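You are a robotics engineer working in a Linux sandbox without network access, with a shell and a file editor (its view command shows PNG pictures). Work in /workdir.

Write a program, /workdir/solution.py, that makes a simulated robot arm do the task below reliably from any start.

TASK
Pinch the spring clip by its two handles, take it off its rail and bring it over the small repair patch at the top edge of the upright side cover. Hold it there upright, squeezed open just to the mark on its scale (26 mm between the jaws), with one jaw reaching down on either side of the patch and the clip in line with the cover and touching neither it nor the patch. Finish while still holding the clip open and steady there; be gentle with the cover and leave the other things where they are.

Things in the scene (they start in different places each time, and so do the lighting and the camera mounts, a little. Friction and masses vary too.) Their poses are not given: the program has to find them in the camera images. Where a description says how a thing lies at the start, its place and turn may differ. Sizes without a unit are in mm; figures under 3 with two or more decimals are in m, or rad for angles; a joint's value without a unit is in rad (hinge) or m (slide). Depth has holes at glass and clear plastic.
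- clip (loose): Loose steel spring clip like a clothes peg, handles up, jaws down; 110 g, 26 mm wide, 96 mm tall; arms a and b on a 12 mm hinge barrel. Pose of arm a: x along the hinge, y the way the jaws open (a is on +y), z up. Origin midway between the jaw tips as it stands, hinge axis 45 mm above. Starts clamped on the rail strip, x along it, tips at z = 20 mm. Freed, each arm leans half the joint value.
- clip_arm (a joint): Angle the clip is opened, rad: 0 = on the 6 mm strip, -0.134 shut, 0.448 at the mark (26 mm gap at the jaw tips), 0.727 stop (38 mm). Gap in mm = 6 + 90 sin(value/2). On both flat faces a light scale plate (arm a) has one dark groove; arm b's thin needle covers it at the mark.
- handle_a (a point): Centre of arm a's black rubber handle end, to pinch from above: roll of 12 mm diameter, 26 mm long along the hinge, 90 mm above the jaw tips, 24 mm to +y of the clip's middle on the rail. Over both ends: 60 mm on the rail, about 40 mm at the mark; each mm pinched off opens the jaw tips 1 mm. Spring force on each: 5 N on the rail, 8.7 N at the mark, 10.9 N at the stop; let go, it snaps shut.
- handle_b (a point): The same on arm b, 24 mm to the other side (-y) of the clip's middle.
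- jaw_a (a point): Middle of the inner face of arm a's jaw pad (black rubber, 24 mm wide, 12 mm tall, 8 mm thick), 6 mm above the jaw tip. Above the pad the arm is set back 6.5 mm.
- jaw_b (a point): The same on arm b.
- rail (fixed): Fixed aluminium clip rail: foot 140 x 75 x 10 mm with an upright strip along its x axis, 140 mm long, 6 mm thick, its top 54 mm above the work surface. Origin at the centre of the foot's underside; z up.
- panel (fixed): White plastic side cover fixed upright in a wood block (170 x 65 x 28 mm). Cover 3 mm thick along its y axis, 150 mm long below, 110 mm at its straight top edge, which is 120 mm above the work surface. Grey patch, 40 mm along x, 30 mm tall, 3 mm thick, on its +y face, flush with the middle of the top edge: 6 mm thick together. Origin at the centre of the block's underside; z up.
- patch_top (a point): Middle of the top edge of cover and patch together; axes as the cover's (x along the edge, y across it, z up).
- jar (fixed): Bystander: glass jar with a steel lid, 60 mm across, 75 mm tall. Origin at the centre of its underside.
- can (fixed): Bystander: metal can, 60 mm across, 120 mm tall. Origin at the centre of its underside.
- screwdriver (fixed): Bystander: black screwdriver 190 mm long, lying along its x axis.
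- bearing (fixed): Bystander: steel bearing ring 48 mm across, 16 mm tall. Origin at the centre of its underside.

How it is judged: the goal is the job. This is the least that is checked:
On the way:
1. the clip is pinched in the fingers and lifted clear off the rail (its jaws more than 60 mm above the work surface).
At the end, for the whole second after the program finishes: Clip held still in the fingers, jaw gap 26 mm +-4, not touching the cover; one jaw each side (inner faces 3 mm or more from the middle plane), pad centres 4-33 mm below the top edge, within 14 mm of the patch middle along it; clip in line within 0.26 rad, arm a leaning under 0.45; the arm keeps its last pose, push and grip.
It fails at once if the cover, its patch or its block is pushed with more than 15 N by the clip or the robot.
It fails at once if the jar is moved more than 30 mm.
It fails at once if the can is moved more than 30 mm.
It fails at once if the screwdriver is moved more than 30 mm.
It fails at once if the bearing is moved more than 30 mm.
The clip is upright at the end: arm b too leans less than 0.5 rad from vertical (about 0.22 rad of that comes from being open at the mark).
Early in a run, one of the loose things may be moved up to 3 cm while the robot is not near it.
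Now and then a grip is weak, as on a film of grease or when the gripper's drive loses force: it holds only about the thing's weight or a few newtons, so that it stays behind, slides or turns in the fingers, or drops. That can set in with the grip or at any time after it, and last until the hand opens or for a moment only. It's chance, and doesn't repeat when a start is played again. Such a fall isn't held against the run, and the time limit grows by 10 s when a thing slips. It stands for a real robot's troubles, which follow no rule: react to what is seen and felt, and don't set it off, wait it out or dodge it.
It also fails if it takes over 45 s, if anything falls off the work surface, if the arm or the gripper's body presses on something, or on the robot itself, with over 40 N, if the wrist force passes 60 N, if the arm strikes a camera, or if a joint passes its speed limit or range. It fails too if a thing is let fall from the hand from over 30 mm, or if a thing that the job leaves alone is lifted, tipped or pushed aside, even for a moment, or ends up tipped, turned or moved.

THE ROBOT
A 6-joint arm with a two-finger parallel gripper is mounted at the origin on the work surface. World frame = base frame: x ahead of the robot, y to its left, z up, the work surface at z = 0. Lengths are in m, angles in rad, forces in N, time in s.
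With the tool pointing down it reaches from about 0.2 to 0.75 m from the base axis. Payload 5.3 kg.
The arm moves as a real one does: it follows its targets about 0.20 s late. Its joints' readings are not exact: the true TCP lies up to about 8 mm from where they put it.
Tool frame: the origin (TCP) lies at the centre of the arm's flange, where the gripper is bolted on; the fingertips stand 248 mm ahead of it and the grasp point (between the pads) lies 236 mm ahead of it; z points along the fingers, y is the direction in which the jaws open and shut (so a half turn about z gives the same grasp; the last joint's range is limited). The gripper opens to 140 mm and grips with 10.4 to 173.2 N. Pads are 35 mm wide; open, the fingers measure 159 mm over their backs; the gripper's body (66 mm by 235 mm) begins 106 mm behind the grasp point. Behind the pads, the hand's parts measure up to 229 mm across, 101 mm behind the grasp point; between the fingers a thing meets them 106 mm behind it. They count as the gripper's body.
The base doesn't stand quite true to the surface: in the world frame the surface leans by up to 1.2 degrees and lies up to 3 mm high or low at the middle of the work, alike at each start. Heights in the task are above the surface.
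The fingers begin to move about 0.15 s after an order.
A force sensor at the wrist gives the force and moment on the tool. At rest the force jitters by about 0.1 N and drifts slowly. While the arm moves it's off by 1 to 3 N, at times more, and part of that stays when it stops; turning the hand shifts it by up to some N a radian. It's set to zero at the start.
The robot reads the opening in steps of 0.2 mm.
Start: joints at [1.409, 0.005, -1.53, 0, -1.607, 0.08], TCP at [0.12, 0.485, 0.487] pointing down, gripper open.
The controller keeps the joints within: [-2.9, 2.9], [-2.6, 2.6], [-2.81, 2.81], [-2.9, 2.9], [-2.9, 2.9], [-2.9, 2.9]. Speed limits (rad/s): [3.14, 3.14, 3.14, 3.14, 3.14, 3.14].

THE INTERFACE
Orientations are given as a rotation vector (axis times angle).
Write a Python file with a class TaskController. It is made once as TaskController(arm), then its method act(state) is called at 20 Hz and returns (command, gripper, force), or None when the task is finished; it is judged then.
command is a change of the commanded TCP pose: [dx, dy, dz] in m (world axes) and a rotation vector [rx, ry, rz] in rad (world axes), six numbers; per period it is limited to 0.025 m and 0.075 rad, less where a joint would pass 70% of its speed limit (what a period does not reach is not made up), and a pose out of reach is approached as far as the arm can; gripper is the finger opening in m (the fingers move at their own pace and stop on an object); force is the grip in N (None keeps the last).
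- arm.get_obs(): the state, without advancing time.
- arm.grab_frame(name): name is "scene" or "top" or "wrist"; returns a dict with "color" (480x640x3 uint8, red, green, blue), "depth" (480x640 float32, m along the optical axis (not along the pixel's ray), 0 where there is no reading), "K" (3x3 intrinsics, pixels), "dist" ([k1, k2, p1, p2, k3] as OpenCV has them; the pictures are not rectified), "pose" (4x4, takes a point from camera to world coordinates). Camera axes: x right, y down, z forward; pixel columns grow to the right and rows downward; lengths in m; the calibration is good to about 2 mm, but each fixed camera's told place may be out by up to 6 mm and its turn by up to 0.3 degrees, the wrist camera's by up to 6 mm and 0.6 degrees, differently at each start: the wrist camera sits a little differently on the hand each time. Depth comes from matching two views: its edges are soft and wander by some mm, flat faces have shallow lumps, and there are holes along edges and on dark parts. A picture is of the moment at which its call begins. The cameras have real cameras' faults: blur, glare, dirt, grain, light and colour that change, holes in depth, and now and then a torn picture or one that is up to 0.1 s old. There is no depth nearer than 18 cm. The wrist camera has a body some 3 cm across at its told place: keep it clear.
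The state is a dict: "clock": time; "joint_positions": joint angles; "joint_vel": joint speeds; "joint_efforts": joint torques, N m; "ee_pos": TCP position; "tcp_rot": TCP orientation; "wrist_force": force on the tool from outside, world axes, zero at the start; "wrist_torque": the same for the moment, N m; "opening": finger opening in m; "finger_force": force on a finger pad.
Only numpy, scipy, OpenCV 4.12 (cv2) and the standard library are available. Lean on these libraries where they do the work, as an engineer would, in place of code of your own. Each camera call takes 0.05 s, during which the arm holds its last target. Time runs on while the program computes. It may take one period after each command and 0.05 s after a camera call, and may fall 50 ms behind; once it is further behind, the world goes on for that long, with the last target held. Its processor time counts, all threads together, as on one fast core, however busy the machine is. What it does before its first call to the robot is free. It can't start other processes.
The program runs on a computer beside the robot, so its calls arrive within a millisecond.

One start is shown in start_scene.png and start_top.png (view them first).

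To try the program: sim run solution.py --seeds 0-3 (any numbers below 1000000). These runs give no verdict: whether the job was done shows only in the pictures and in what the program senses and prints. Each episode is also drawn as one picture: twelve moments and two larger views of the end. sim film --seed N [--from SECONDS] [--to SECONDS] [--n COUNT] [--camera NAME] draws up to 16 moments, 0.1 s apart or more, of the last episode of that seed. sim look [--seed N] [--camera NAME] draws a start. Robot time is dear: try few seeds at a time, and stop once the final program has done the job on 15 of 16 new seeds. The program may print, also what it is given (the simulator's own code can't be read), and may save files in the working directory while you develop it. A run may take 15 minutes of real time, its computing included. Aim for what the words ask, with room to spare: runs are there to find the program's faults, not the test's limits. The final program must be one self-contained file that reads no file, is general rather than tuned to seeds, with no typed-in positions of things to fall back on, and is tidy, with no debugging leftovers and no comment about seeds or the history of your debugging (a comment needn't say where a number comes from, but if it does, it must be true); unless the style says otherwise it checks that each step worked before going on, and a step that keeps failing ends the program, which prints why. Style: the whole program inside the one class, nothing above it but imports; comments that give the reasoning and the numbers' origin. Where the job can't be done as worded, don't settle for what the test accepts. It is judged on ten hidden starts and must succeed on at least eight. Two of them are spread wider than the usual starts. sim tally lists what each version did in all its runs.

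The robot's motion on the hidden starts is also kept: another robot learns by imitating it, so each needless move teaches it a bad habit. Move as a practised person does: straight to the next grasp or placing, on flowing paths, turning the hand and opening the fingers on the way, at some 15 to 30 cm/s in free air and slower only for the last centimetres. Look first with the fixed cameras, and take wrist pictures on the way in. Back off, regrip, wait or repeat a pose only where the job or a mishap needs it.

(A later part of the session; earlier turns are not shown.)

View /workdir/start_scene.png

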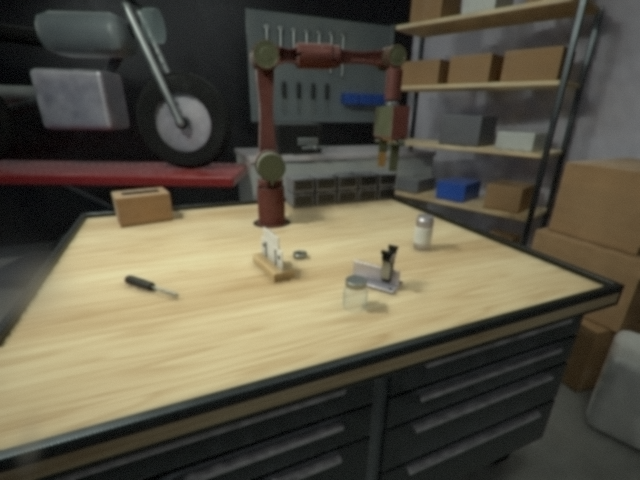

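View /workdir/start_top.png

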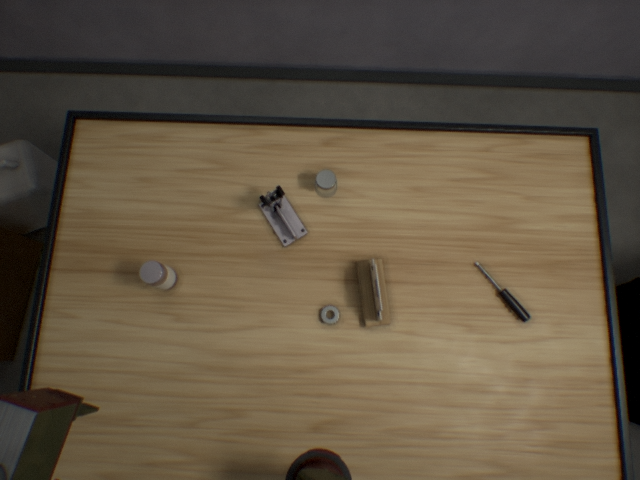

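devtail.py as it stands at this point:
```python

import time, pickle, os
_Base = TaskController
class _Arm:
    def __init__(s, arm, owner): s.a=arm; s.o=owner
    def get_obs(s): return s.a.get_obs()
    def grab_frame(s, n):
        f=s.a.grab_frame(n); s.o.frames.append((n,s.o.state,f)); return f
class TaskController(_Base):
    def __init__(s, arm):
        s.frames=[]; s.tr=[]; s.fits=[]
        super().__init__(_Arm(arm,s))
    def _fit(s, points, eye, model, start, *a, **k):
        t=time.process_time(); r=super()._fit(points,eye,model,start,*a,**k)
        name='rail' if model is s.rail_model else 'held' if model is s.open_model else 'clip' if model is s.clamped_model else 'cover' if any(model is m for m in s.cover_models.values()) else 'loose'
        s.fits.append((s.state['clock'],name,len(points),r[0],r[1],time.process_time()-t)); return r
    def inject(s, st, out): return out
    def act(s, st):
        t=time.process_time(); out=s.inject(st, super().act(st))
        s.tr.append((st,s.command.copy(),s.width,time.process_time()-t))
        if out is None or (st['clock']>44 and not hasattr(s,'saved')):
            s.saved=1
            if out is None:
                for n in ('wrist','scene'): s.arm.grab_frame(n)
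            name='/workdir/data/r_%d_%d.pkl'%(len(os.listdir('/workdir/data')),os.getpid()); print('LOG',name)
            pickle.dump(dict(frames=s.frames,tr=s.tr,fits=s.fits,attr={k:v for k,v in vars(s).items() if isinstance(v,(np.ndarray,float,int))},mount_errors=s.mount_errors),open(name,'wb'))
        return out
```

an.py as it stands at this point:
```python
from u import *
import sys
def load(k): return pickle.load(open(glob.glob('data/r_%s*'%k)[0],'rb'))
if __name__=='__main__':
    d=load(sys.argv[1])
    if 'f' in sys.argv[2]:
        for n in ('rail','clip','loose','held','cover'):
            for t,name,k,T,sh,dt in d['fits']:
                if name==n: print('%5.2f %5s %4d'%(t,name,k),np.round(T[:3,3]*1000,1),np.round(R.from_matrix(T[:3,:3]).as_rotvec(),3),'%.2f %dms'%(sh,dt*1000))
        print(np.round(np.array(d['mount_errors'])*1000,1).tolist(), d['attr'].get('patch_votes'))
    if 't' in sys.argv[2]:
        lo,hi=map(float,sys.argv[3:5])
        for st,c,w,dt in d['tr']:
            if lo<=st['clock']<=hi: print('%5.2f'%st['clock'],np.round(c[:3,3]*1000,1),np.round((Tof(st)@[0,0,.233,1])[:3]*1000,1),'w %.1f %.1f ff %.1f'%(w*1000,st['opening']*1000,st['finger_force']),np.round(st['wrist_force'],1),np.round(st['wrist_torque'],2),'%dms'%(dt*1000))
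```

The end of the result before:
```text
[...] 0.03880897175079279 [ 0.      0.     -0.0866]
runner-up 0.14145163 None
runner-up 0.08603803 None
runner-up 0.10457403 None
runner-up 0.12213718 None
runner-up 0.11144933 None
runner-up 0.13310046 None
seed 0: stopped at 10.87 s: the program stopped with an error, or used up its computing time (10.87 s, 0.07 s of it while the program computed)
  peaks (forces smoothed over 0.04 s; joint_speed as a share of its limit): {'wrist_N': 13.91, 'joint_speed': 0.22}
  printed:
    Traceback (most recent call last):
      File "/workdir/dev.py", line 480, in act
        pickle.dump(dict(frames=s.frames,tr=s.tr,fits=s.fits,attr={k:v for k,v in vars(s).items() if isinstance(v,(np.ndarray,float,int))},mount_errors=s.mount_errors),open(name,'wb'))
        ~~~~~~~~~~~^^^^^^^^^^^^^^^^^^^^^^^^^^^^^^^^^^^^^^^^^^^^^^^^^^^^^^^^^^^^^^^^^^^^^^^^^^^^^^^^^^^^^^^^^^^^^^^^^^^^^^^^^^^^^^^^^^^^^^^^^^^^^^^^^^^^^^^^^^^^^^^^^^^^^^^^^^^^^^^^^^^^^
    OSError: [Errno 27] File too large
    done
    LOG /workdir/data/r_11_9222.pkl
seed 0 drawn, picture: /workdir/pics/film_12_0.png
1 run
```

```bash
cd /workdir; ls -la data/r_*; rm data/r_*; python3 - <<'E'
s=open('devtail.py').read()
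s=s.replace("frames=s.frames,","frames=[(n,t,dict(f,color=cv2.imencode('.jpg',f['color'])[1],depth=cv2.imencode('.png',np.uint16(np.clip(f['depth'],0,6)*1e4))[1])) for n,t,f in s.frames],")
s=s.replace("len(os.listdir('/workdir/data')),os.getpid())","os.getpid(),len(os.listdir('/workdir/data')))").replace("import time, pickle, os","import time, pickle, os")
s=s.replace("if out is None or (st['clock']>44 and not hasattr(s,'saved')):","if out is None or st['clock']>53:\n            out=None")
open('devtail.py','w').write(s)
s=open('an.py').read()
s=s.replace("def load(k): return pickle.load(open(glob.glob('data/r_%s*'%k)[0],'rb'))","""def load(k): return pickle.load(open(glob.glob('data/r_%s_*'%k)[0],'rb'))
def dec(f): return dict(f,color=cv2.imdecode(f['color'],1),depth=np.float32(cv2.imdecode(f['depth'],-1)/1e4))""")
open('an.py','w').write(s)
E
cat solution.py devtail.py > dev.py; sim run dev.py --seeds 1
```

View /workdir/pics/film_12_0.png

```text
-rw-r--r-- 1 agent agent 67108864 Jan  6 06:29 data/r_11_9222.pkl
seed 1: ran (10.47 s, 0.07 s of it while the program computed)
  peaks (forces smoothed over 0.04 s; joint_speed as a share of its limit): {'wrist_N': 15.94, 'joint_speed': 0.19}
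  printed:
    done
    LOG /workdir/data/r_11860_11.pkl
seed 1 drawn, picture: /workdir/pics/film_13_1.png
1 run
```

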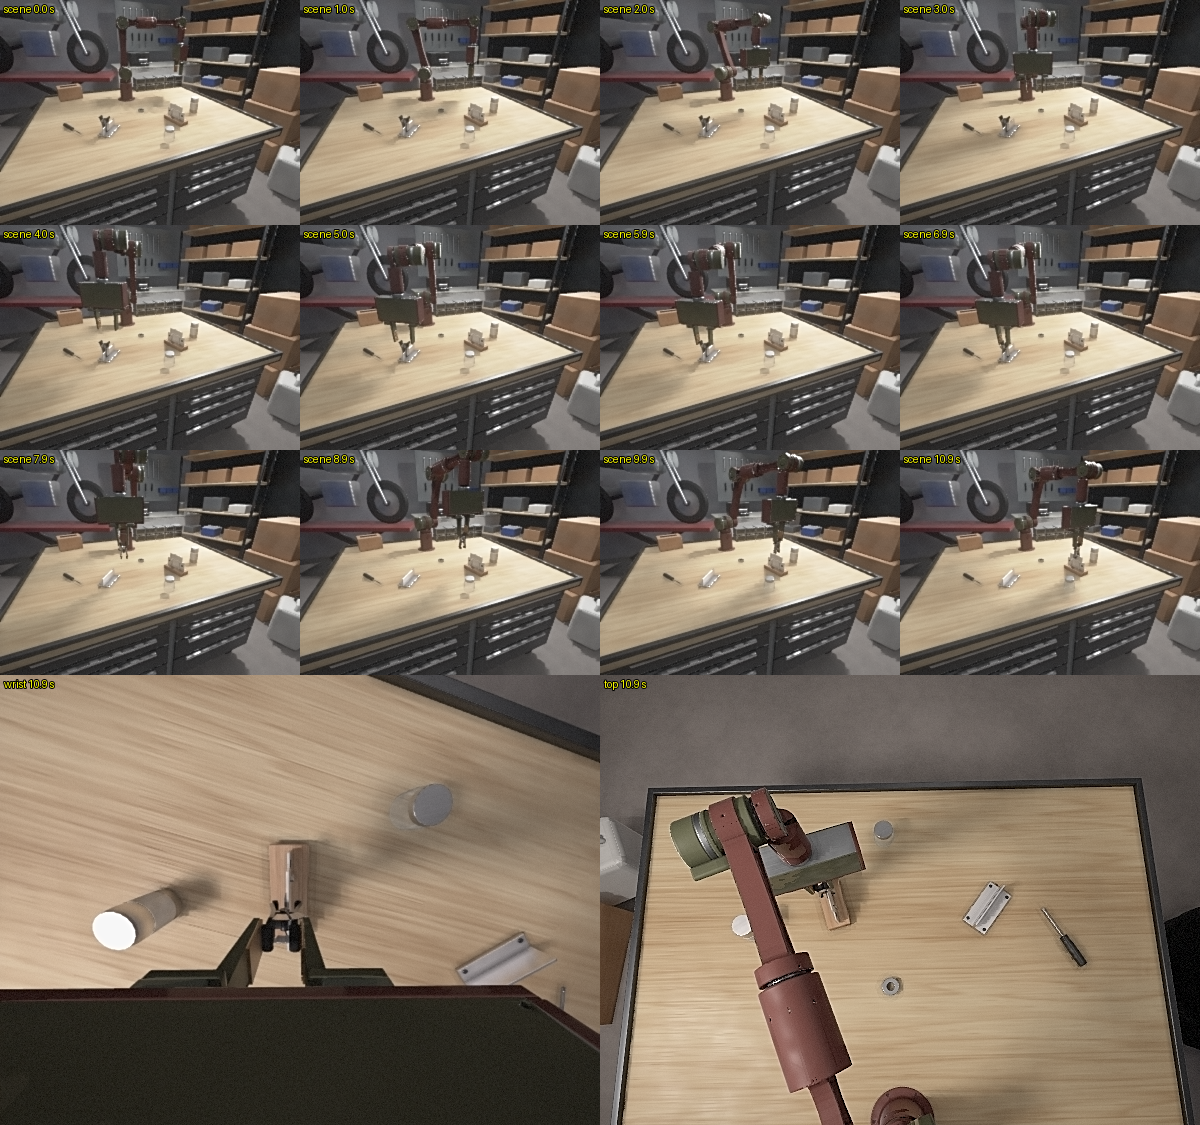

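```bash
cd /workdir; python3 an.py 11860 ft 3 11; cat > v.py <<'E'
from an import *
d=load(sys.argv[1]); lo,hi=map(float,sys.argv[2:4])
L=[(t['clock'],dec(f)) for n,t,f in d['frames'] if n=='wrist' and lo<=t['clock']<=hi]
L=[L[i] for i in np.linspace(0,len(L)-1,8).astype(int)]
def cr(a,t=None):
    a=cv2.resize(a[195:305,245:355],None,fx=4,fy=4,interpolation=cv2.INTER_CUBIC); cv2.putText(a,'%.2f'%t,(5,20),0,.6,(255,255,255),2); return a
def dm(f): 
    c=cv2.applyColorMap(np.uint8(np.clip((f['depth']-.19)/.16,0,1)*255),cv2.COLORMAP_TURBO); c[f['depth']==0]=0; return c
cv2.imwrite('a.png',np.vstack([np.hstack([cr(g(f),t) for t,f in LL]) for LL in (L[:4],L[4:]) for g in (bgr,dm)]))
E
python3 v.py 11860 5 11
```

View /workdir/a.png

```text
 1.65  rail 5200 [580.7 207.5   8.1] [0.011 0.002 0.894] 0.93 16ms
 1.95  rail 5225 [580.1 205.    8.2] [ 0.002 -0.002  0.887] 0.90 7ms
 2.25  rail 5281 [580.7 205.    8.1] [ 0.006 -0.     0.892] 0.92 7ms
 2.40  rail 5083 [581.6 204.    8.2] [ 0.002 -0.001  0.891] 0.91 8ms
 2.55  rail 5178 [580.2 202.7   8.1] [0.004 0.    0.897] 0.89 12ms
 2.70  rail 5278 [578.7 202.1   8.2] [-0.001  0.001  0.865] 0.92 12ms
 2.85  rail 5403 [578.7 201.5   8.1] [ 0.    -0.     0.886] 0.95 7ms
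 3.00  rail 5745 [579.4 202.1   8.1] [ 0.001 -0.     0.888] 0.91 11ms
 3.15  rail 6176 [580.7 203.7   8.1] [ 0.002 -0.001  0.894] 0.94 12ms
 3.30  rail 6683 [580.6 203.8   8. ] [ 0.001 -0.001  0.891] 0.94 11ms
 3.45  rail 7248 [579.7 202.9   8. ] [ 0.001 -0.     0.881] 0.95 11ms
 3.60  rail 7436 [579.7 202.7   7.9] [ 0.001 -0.001  0.884] 0.94 8ms
 3.75  rail 7462 [579.1 202.    7.9] [ 0.001 -0.001  0.882] 0.94 16ms
 3.90  rail 7714 [580.7 203.2   7.9] [0.002 0.    0.893] 0.94 16ms
 1.65  clip  838 [556.  177.4 117.1] [0.009 0.001 0.897] 0.85 20ms
 1.95  clip  870 [556.4 176.  117.5] [-0.002 -0.011  0.883] 0.89 12ms
 2.25  clip  855 [556.  174.8 117.4] [ 0.005 -0.008  0.87 ] 0.88 12ms
 2.40  clip  948 [556.2 174.3 117.4] [-0.006 -0.001  0.887] 0.90 11ms
 2.55  clip  807 [556.1 173.9 117.5] [-0.003 -0.01   0.887] 0.92 16ms
 2.70  clip  918 [556.1 173.6 117.5] [ 0.001 -0.01   0.885] 0.92 15ms
 2.85  clip  979 [556.4 173.3 117.5] [ 0.001 -0.012  0.873] 0.91 15ms
 3.00  clip 1005 [556.4 173.4 117.4] [ 0.004 -0.009  0.882] 0.93 12ms
 3.15  clip 1093 [556.3 173.7 117.4] [ 0.004 -0.002  0.882] 0.93 11ms
 3.30  clip 1194 [556.4 173.8 117.4] [0.004 0.005 0.873] 0.92 12ms
 3.45  clip 1266 [556.3 173.6 117.5] [ 0.003 -0.008  0.882] 0.94 12ms
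 3.60  clip 1415 [556.5 173.5 117.4] [-0.    -0.003  0.88 ] 0.94 12ms
 3.75  clip 1456 [556.4 173.6 117.4] [ 0.002 -0.004  0.876] 0.94 11ms
 3.90  clip 1607 [556.4 173.7 117.3] [ 0.001 -0.005  0.886] 0.94 16ms
 5.15  held 1632 [-0.6  0.4 -2.1] [-0.02  -0.003 -0.001] 0.65 31ms
 5.30  held 1377 [-0.5  0.3 -2. ] [-0.024 -0.001 -0.   ] 0.59 19ms
 5.45  held 1592 [-0.4  0.  -2.3] [-0.018  0.003  0.006] 0.67 15ms
 5.75  held 1113 [-0.2  0.3 -1.9] [-0.025  0.011 -0.008] 0.92 12ms
 6.05  held 1004 [-0.3  0.2 -1.9] [-0.024  0.013 -0.002] 0.94 15ms
 6.35  held 1062 [-0.4  0.1 -1.8] [-0.022  0.008 -0.002] 0.92 8ms
 6.65  held 1017 [-0.4  0.3 -1.8] [-0.026  0.005 -0.001] 0.92 7ms
 6.95  held 1140 [-0.4  0.3 -1.8] [-0.025  0.001 -0.009] 0.93 7ms
 7.10  held 1047 [-0.4  0.3 -1.8] [-0.027  0.008  0.003] 0.94 7ms
 7.25  held 1077 [-0.5  0.3 -1.8] [-0.026  0.004 -0.011] 0.94 16ms
 7.40  held 1066 [-0.3  0.3 -1.8] [-0.025  0.007  0.   ] 0.93 8ms
 7.55  held 1081 [-0.5  0.2 -1.8] [-0.021  0.007 -0.002] 0.93 12ms
 7.70  held 1056 [-0.3  0.3 -1.9] [-0.023  0.009 -0.003] 0.94 11ms
 7.85  held  953 [-0.2 -0.1 -1.7] [-0.024  0.012 -0.   ] 0.93 11ms
 8.00  held 1100 [-0.4  0.2 -2. ] [-0.024  0.004 -0.007] 0.92 12ms
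 8.15  held 1022 [-0.4  0.1 -1.7] [-0.026  0.007 -0.002] 0.91 20ms
 8.30  held  982 [-0.3  0.4 -1.8] [-0.024  0.011 -0.007] 0.94 12ms
 8.45  held 1081 [-0.5  0.4 -1.9] [-0.028  0.006 -0.004] 0.94 8ms
 8.60  held 1142 [-0.4  0.2 -1.9] [-0.019  0.007 -0.006] 0.93 12ms
 8.75  held 1081 [-0.5  0.4 -1.8] [-0.028  0.004 -0.005] 0.93 12ms
 8.90  held 1040 [-0.5  0.1 -1.8] [-0.025  0.005 -0.006] 0.92 11ms
 6.65 cover  500 [ 430.  -130.2    8.1] [ 0.005 -0.001 -0.1  ] 0.95 7ms
 6.95 cover  500 [ 428.3 -129.8    8.4] [ 0.009  0.001 -0.1  ] 0.90 11ms
 7.10 cover  500 [ 428.4 -130.6    8.4] [ 0.007 -0.002 -0.103] 0.89 8ms
 7.25 cover  500 [ 428.3 -133.2    8.6] [-0.007 -0.002 -0.089] 0.87 11ms
 7.40 cover  423 [ 429.  -133.9    8.8] [-0.001  0.002 -0.057] 0.87 11ms
 7.55 cover  468 [ 428.6 -132.1    8.6] [-0.006 -0.002 -0.079] 0.85 8ms
 7.70 cover  500 [ 428.5 -131.9    8.5] [-0.005 -0.002 -0.095] 0.88 7ms
 7.85 cover  500 [ 428.7 -132.3    8.5] [-0.004 -0.    -0.082] 0.90 7ms
 8.00 cover  500 [ 428.9 -132.2    8.6] [-0.007 -0.001 -0.095] 0.91 7ms
 8.15 cover  500 [ 428.6 -132.2    8.5] [-0.003  0.001 -0.089] 0.93 12ms
 8.30 cover  500 [ 428.8 -132.2    8.7] [-0.004  0.002 -0.089] 0.93 7ms
 8.45 cover  500 [ 428.7 -132.2    8.4] [-0.008 -0.002 -0.095] 0.93 12ms
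 8.60 cover  500 [ 428.5 -132.5    8.5] [-0.006 -0.001 -0.091] 0.91 8ms
 8.75 cover  500 [ 428.5 -132.6    8.6] [-0.008  0.001 -0.088] 0.91 7ms
 8.90 cover  500 [ 428.1 -132.3    8.6] [-0.004  0.001 -0.089] 0.90 7ms
[[-1.8, 3.1, 1.9], [-1.6, 2.8, 2.6], [-1.6, 2.8, 2.9], [-1.6, 2.9, 2.7], [-1.6, 2.7, 2.5], [-1.6, 2.6, 2.4], [-1.5, 2.9, 2.6], [-1.6, 2.9, 2.7], [-1.6, 2.9, 1.7]] 528.0
 3.00 [556.8 174.1 146.3] [558.9 175.9 169.8] w 95.0 95.1 ff 0.0 [-1.3 -0.7 -0.1] [-0.04 -0.01  0.01] 83ms
 3.10 [556.7 174.  140.4] [558.2 175.5 160.5] w 95.0 95.1 ff 0.0 [-1.  -0.5 -0.8] [-0.03 -0.   -0.  ] 0ms
 3.15 [556.7 173.9 137.7] [557.7 175.3 156.5] w 95.0 95.1 ff 0.0 [-0.8 -0.3  0.1] [-0.04  0.01 -0.01] 76ms
 3.25 [556.6 173.8 132.8] [557.3 175.2 149.1] w 95.0 95.1 ff 0.0 [-0.6 -0.  -0.9] [-0.03 -0.01  0.  ] 0ms
 3.30 [556.6 173.8 130.6] [557.1 175.1 145.9] w 95.0 95.1 ff 0.0 [-1.1 -0.4 -0.2] [-0.03 -0.   -0.  ] 76ms
 3.40 [556.5 173.7 126.5] [556.8 175.  139.9] w 95.0 95.1 ff 0.0 [-0.8 -0.6 -0.3] [-0.03 -0.02  0.01] 0ms
 3.45 [556.5 173.7 124.8] [556.7 174.9 137.4] w 95.0 95.1 ff 0.0 [-1.2  0.2  0.1] [ 0.02  0.01 -0.01] 72ms
 3.55 [556.4 173.7 121.4] [556.7 174.5 132.4] w 95.0 95.1 ff 0.0 [-0.8 -0.2 -0.7] [-0.04 -0.02  0.  ] 0ms
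 3.60 [556.4 173.7 120.2] [556.7 174.4 130.3] w 95.0 95.1 ff 0.0 [-0.8 -0.4 -0.5] [-0.04 -0.02  0.01] 71ms
 3.70 [556.4 173.7 118.5] [556.6 174.3 126.3] w 95.0 95.1 ff 0.0 [-1.  -0.5 -0.7] [-0.04 -0.01  0.  ] 1ms
 3.75 [556.4 173.7 118.2] [556.5 174.3 124.6] w 95.0 95.1 ff 0.0 [-0.5 -0.2 -0.4] [-0.03 -0.01  0.  ] 101ms
 3.85 [556.4 173.6 117.7] [556.5 174.3 121.8] w 95.0 95.1 ff 0.0 [-0.8 -0.1 -0.6] [-0.02 -0.01  0.  ] 1ms
 3.90 [556.4 173.6 117.6] [556.4 174.3 120.7] w 95.0 95.1 ff 0.0 [-1.2 -0.3 -0.3] [-0.03 -0.02  0.01] 102ms
 4.00 [556.4 173.6 117.5] [556.4 174.2 119.3] w 95.0 95.1 ff 0.0 [-1.  -0.3 -0.3] [-0.03 -0.02  0.01] 0ms
 4.05 [556.4 173.6 117.5] [556.4 174.3 118.9] w 89.0 95.1 ff 0.0 [-1.  -0.2 -0.2] [-0.03 -0.02  0.  ] 0ms
 4.10 [556.4 173.6 117.5] [556.4 174.2 118.6] w 83.0 95.1 ff 0.0 [-1.1 -0.3 -0.2] [-0.03 -0.01  0.01] 0ms
 4.15 [556.4 173.6 117.5] [556.4 174.3 118.4] w 77.0 95.1 ff 0.0 [-0.9 -0.3 -0.1] [-0.03 -0.01  0.01] 0ms
 4.20 [556.4 173.6 117.5] [556.5 174.3 118.2] w 71.0 95.1 ff 0.0 [-0.9 -0.4 -0.1] [-0.03 -0.02  0.  ] 0ms
 4.25 [556.4 173.6 117.5] [556.5 174.3 118.1] w 68.0 91.3 ff 0.0 [-0.9 -0.4 -0.2] [-0.03 -0.01  0.  ] 0ms
 4.30 [556.4 173.6 117.5] [556.5 174.3 118.1] w 65.0 86.1 ff 0.0 [-1.  -0.3 -0.1] [-0.04 -0.02  0.01] 0ms
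 4.35 [556.4 173.6 117.5] [556.5 174.3 118.1] w 62.0 80.5 ff 0.0 [-1.1 -0.2  0. ] [-0.04 -0.01  0.  ] 0ms
 4.40 [556.4 173.6 117.5] [556.5 174.3 118. ] w 59.0 74.6 ff 0.0 [-1.  -0.3 -0.1] [-0.03 -0.01  0.01] 0ms
 4.45 [556.4 173.6 117.5] [556.5 174.3 118. ] w 56.0 70.3 ff 0.0 [-1.1 -0.3 -0.1] [-0.03 -0.01  0.01] 0ms
 4.50 [556.4 173.6 117.5] [556.4 174.3 118. ] w 53.0 66.8 ff 0.0 [-0.9 -0.2  0. ] [-0.03 -0.01  0.01] 0ms
 4.55 [556.4 173.6 117.5] [556.4 174.3 117.9] w 50.0 63.7 ff 0.0 [-1.  -0.3 -0.2] [-0.03 -0.01  0.01] 0ms
 4.60 [556.4 173.6 117.5] [556.5 174.3 117.9] w 47.0 60.7 ff 0.3 [-0.4 -0.8  0.2] [-0.15 -0.14  0.  ] 0ms
 4.65 [556.4 173.6 117.5] [556.5 174.3 117.9] w 44.0 57.8 ff 5.5 [-1.3 -0.6 -2. ] [-0.06  0.03  0.01] 0ms
 4.70 [556.4 173.6 117.5] [556.4 174.3 117.9] w 41.0 54.8 ff 6.1 [-1.4 -0.5 -2. ] [-0.05  0.03  0.01] 0ms
 4.75 [556.4 173.6 117.5] [556.5 174.3 117.9] w 38.8 51.9 ff 6.6 [-1.  -0.2 -1.4] [-0.05 -0.01 -0.  ] 0ms
 4.80 [556.4 173.6 117.5] [556.5 174.3 117.9] w 38.8 48.9 ff 7.1 [-0.8 -0.2 -1.1] [-0.03 -0.03  0.01] 0ms
 4.85 [556.4 173.6 117.5] [556.5 174.3 117.9] w 38.8 45.8 ff 7.6 [-0.8 -0.3 -1.1] [-0.03 -0.04  0.  ] 0ms
 4.90 [556.4 173.6 117.5] [556.5 174.3 117.9] w 38.8 43.0 ff 8.1 [-1.  -0.3 -1.2] [-0.04 -0.03  0.  ] 0ms
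 4.95 [556.4 173.6 117.5] [556.5 174.3 118.1] w 38.8 40.4 ff 9.7 [-1.3 -0.4  5.7] [ 0.01  0.15 -0.  ] 0ms
 5.00 [556.4 173.6 117.5] [556.6 174.3 118.1] w 38.8 39.4 ff 11.2 [-2.  -0.2 12.6] [0.06 0.32 0.01] 0ms
 5.05 [556.4 173.6 117.5] [556.6 174.3 118.1] w 38.8 39.2 ff 11.7 [-2.2 -0.  14.8] [0.07 0.39 0.01] 0ms
 5.10 [556.4 173.6 117.5] [556.6 174.3 118.1] w 38.8 39.2 ff 11.8 [-2.3  0.1 15.5] [0.09 0.42 0.01] 0ms
 5.15 [556.4 173.6 119.2] [556.6 174.3 118.1] w 38.8 39.2 ff 11.9 [-2.3 -0.  15.9] [0.08 0.43 0.  ] 99ms
 5.25 [556.4 173.6 129.7] [556.6 174.3 118.1] w 38.8 39.2 ff 11.9 [-2.4 -0.1 15.8] [0.08 0.42 0.  ] 0ms
 5.30 [556.4 173.6 136.7] [556.6 174.3 118.2] w 38.8 39.2 ff 11.9 [-2.2 -0.1 15.9] [0.08 0.42 0.  ] 70ms
 5.40 [556.4 173.6 150.7] [556.7 174.4 118.4] w 38.8 38.9 ff 8.5 [ 0.2 -0.6 -1.8] [-0.05 -0.2   0.01] 0ms
 5.45 [556.4 173.6 157.7] [555.8 174.  119.6] w 38.8 38.9 ff 8.5 [-0.8 -0.8 -3.5] [-0.06 -0.03 -0.  ] 66ms
 5.55 [556.4 173.6 171.7] [554.5 173.5 128.5] w 38.8 38.9 ff 8.5 [-0.7 -0.7 -2. ] [-0.05 -0.    0.01] 0ms
 5.60 [555.7 172.1 179.3] [554.8 173.6 134.8] w 38.8 38.9 ff 8.5 [-1.   0.4 -2.9] [ 0.02 -0.03  0.01] 2ms
 5.65 [554.3 169.1 187.3] [555.3 173.5 142.4] w 38.8 38.9 ff 8.5 [-0.3 -0.3 -3.4] [-0.04 -0.04  0.01] 0ms
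 5.70 [552.2 164.5 195.7] [555.8 173.3 151.4] w 38.8 38.9 ff 8.5 [-1.  -0.3 -1.7] [ 0.01 -0.05 -0.01] 0ms
 5.75 [549.3 158.3 204.1] [556.1 172.7 160.4] w 38.8 38.9 ff 8.5 [-0.2  1.3 -1.3] [ 0.06 -0.1   0.01] 80ms
 5.85 [541.6 141.8 219.8] [555.  169.5 176.9] w 38.8 38.9 ff 8.5 [-0.8 -0.  -0.5] [ 0.02 -0.05  0.01] 0ms
 5.90 [537.3 132.5 226.9] [553.9 167.1 183.9] w 38.8 38.9 ff 8.5 [-0.5  1.9 -2. ] [ 0.22 -0.14  0.01] 0ms
 5.95 [532.8 122.9 233.5] [551.7 162.6 191.5] w 38.8 38.9 ff 8.5 [-0.8  2.1 -3. ] [ 0.26 -0.14  0.01] 0ms
 6.00 [528.2 112.9 239.5] [548.6 155.8 200.3] w 38.8 38.9 ff 8.5 [-1.4 -0.1 -1. ] [ 0.1  -0.08  0.01] 0ms
 6.05 [523.4 102.7 244.8] [545.1 147.8 209.3] w 38.8 38.9 ff 8.5 [-1.1 -0.6 -1.1] [0.03 0.02 0.01] 90ms
 6.15 [514.   82.5 253.8] [539.4 131.5 226.9] w 38.8 38.9 ff 8.5 [-1.6 -0.9 -0.2] [-0.13  0.06 -0.  ] 1ms
 6.20 [509.   71.6 257.2] [537.  124.4 234. ] w 38.8 38.9 ff 8.5 [-0.8  1.9 -0. ] [ 0.17 -0.13  0.  ] 0ms
 6.25 [503.8  60.6 260. ] [533.5 115.6 240. ] w 38.8 38.9 ff 8.5 [-0.4  2.3 -0.7] [ 0.2  -0.14  0.01] 0ms
 6.30 [498.7  49.4 262.4] [528.7 104.8 245.9] w 38.8 38.9 ff 8.5 [-1.   0.  -1.4] [ 0.02 -0.02  0.  ] 0ms
 6.35 [493.5  38.2 264.2] [523.5  93.4 251.3] w 38.8 38.9 ff 8.5 [-2.3 -0.3 -1.1] [-0.03  0.01  0.01] 54ms
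 6.45 [483.4  16.6 267. ] [513.6  71.6 259.7] w 38.8 38.9 ff 8.5 [-2.2 -1.7 -0.9] [-0.2  0.1 -0. ] 0ms
 6.50 [478.2   5.3 267.8] [509.4  62.5 262.4] w 38.8 38.9 ff 8.5 [-1.5  0.6 -1.2] [ 0.11 -0.03  0.01] 0ms
 6.55 [472.9  -6.  268.3] [504.8  52.2 264.7] w 38.8 38.9 ff 8.5 [-1.5  2.3 -0.6] [ 0.17 -0.09  0.01] 1ms
 6.60 [467.7 -17.4 268.7] [499.3  40.2 266.8] w 38.8 38.9 ff 8.5 [-2.3  0.2 -1.6] [-0.01 -0.01  0.  ] 0ms
 6.65 [462.5 -28.6 269. ] [493.6  27.9 268.7] w 38.8 38.9 ff 8.5 [-2.5 -1.  -1. ] [-0.05  0.02 -0.  ] 89ms
 6.75 [455.5 -50.7 274.8] [482.9   5.1 271.3] w 38.8 38.9 ff 8.5 [-3.  -1.4 -0.7] [-0.19  0.1  -0.01] 0ms
 6.80 [452.2 -61.2 276.1] [478.6  -4.1 272. ] w 38.8 38.9 ff 8.5 [-3.1  1.8 -2.6] [0.13 0.   0.  ] 0ms
 6.85 [449.2 -70.6 276. ] [474.1 -14.7 273. ] w 38.8 38.9 ff 8.5 [-2.6  1.9 -2.7] [ 0.13 -0.01 -0.01] 0ms
 6.90 [446.4 -79.5 275.9] [469.5 -26.8 274.7] w 38.8 38.9 ff 8.5 [-2.9 -0.1 -1.8] [-0.05  0.05 -0.01] 1ms
 6.95 [443.8 -87.9 275.8] [465.2 -38.8 276.5] w 38.8 38.9 ff 8.5 [-4.4 -0.2 -0.6] [-0.11  0.05 -0.01] 78ms
 7.05 [ 438.5 -103.5  275.7] [457.8 -59.8 278.7] w 38.8 38.9 ff 8.5 [-3.  -1.1 -1.3] [-0.21  0.09 -0.03] 0ms
 7.10 [ 436.2 -110.4  275.7] [454.9 -67.9 279.3] w 38.8 38.9 ff 8.5 [-3.3  1.1 -0.8] [ 0.03  0.03 -0.01] 72ms
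 7.20 [ 432.6 -120.3  269.9] [449.2 -84.7 279.8] w 38.8 38.9 ff 8.5 [-3.9 -0.4 -1.6] [-0.14  0.06 -0.01] 1ms
 7.25 [ 431.3 -123.8  266.1] [446.7 -92.1 279.8] w 38.8 38.9 ff 8.5 [-3.2  0.1 -1. ] [-0.04  0.03 -0.02] 83ms
 7.35 [ 430.9 -124.8  255.9] [ 440.4 -105.9  278. ] w 38.8 38.9 ff 8.5 [-3.6 -1.3 -0.4] [-0.18 -0.02 -0.02] 0ms
 7.40 [ 430.7 -125.1  251.3] [ 436.9 -111.2  276. ] w 38.8 38.9 ff 8.5 [-2.7 -1.3 -0. ] [-0.18 -0.06 -0.01] 74ms
 7.50 [ 430.4 -126.1  242.8] [ 432.9 -118.6  268.1] w 38.8 38.9 ff 8.5 [-3.4 -0.9 -1. ] [-0.15  0.03 -0.01] 0ms
 7.55 [ 430.3 -126.5  239. ] [ 432.1 -120.9  263.8] w 38.8 38.9 ff 8.5 [-3.6 -0.7 -0.9] [-0.11  0.03 -0.01] 71ms
 7.65 [ 430.2 -127.1  232. ] [ 431.2 -123.8  254.3] w 38.8 38.9 ff 8.5 [-3.3 -0.5 -1.7] [-0.08  0.   -0.02] 0ms
 7.70 [ 430.2 -127.4  228.9] [ 430.8 -124.6  250.1] w 38.8 38.9 ff 8.5 [-3.3 -0.1 -1.2] [-0.06  0.   -0.01] 78ms
 7.80 [ 430.  -127.6  223. ] [ 430.6 -125.9  241.7] w 38.8 38.9 ff 8.5 [-3.4  0.  -1.2] [-0.06 -0.01 -0.01] 0ms
 7.85 [ 430.  -127.7  220.5] [ 430.4 -126.3  238.1] w 38.8 38.9 ff 8.5 [-3.5  0.6 -1.4] [-0.05  0.   -0.01] 90ms
 7.95 [ 429.9 -127.9  215.6] [ 430.4 -127.   231.2] w 38.8 38.9 ff 8.5 [-2.6  0.2 -1.4] [-0.05 -0.01 -0.01] 1ms
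 8.00 [ 429.9 -127.9  213.5] [ 430.3 -127.2  228.3] w 38.8 38.9 ff 8.5 [-3.3  0.4 -1. ] [-0.05  0.01 -0.01] 81ms
 8.10 [ 430.  -128.1  209.5] [ 430.2 -127.5  222.5] w 38.8 38.9 ff 8.5 [-3.4  0.3 -1.5] [-0.05 -0.01 -0.02] 0ms
 8.15 [ 430.  -128.2  207.7] [ 430.2 -127.7  220.1] w 38.8 38.9 ff 8.5 [-2.9  0.1 -1.1] [-0.03  0.01 -0.01] 102ms
 8.25 [ 430.  -128.3  204.4] [ 430.2 -127.9  215.5] w 38.8 38.9 ff 8.5 [-3.5  0.4 -1.7] [-0.04 -0.   -0.02] 0ms
 8.30 [ 430.  -128.3  203.3] [ 430.2 -128.   213.6] w 38.8 38.9 ff 8.5 [-3.4  0.4 -1. ] [-0.04  0.   -0.02] 77ms
 8.40 [ 430.1 -128.5  201.9] [ 430.3 -128.2  209.9] w 38.8 38.9 ff 8.5 [-2.9  0.2 -1.4] [-0.05  0.   -0.01] 0ms
 8.45 [ 430.1 -128.5  201.6] [ 430.3 -128.2  208.3] w 38.8 38.9 ff 8.5 [-2.9  0.4 -1.6] [-0.04 -0.   -0.02] 87ms
 8.55 [ 430.1 -128.6  201.2] [ 430.4 -128.4  205.9] w 38.8 38.9 ff 8.5 [-3.2  0.4 -1.5] [-0.05  0.   -0.02] 0ms
 8.60 [ 430.1 -128.6  201.1] [ 430.4 -128.4  205.1] w 38.8 38.9 ff 8.5 [-3.3  0.5 -1.6] [-0.05 -0.   -0.01] 72ms
 8.70 [ 430.  -128.5  201. ] [ 430.5 -128.6  204. ] w 38.8 38.9 ff 8.5 [-3.2  0.3 -1.4] [-0.05  0.01 -0.02] 0ms
 8.75 [ 430.  -128.5  200.9] [ 430.5 -128.6  203.6] w 38.8 38.9 ff 8.5 [-3.   0.3 -1.2] [-0.04  0.   -0.01] 98ms
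 8.85 [ 429.9 -128.4  200.9] [ 430.5 -128.6  203.2] w 38.8 38.9 ff 8.5 [-3.1  0.3 -1.3] [-0.04 -0.01 -0.01] 0ms
 8.90 [ 429.8 -128.3  200.9] [ 430.5 -128.6  203. ] w 38.8 38.9 ff 8.5 [-3.2  0.3 -1.2] [-0.05 -0.   -0.01] 81ms
 9.00 [ 429.8 -128.3  200.9] [ 430.4 -128.6  202.7] w 38.8 38.9 ff 8.5 [-3.2  0.3 -1.3] [-0.04  0.   -0.02] 1ms
```

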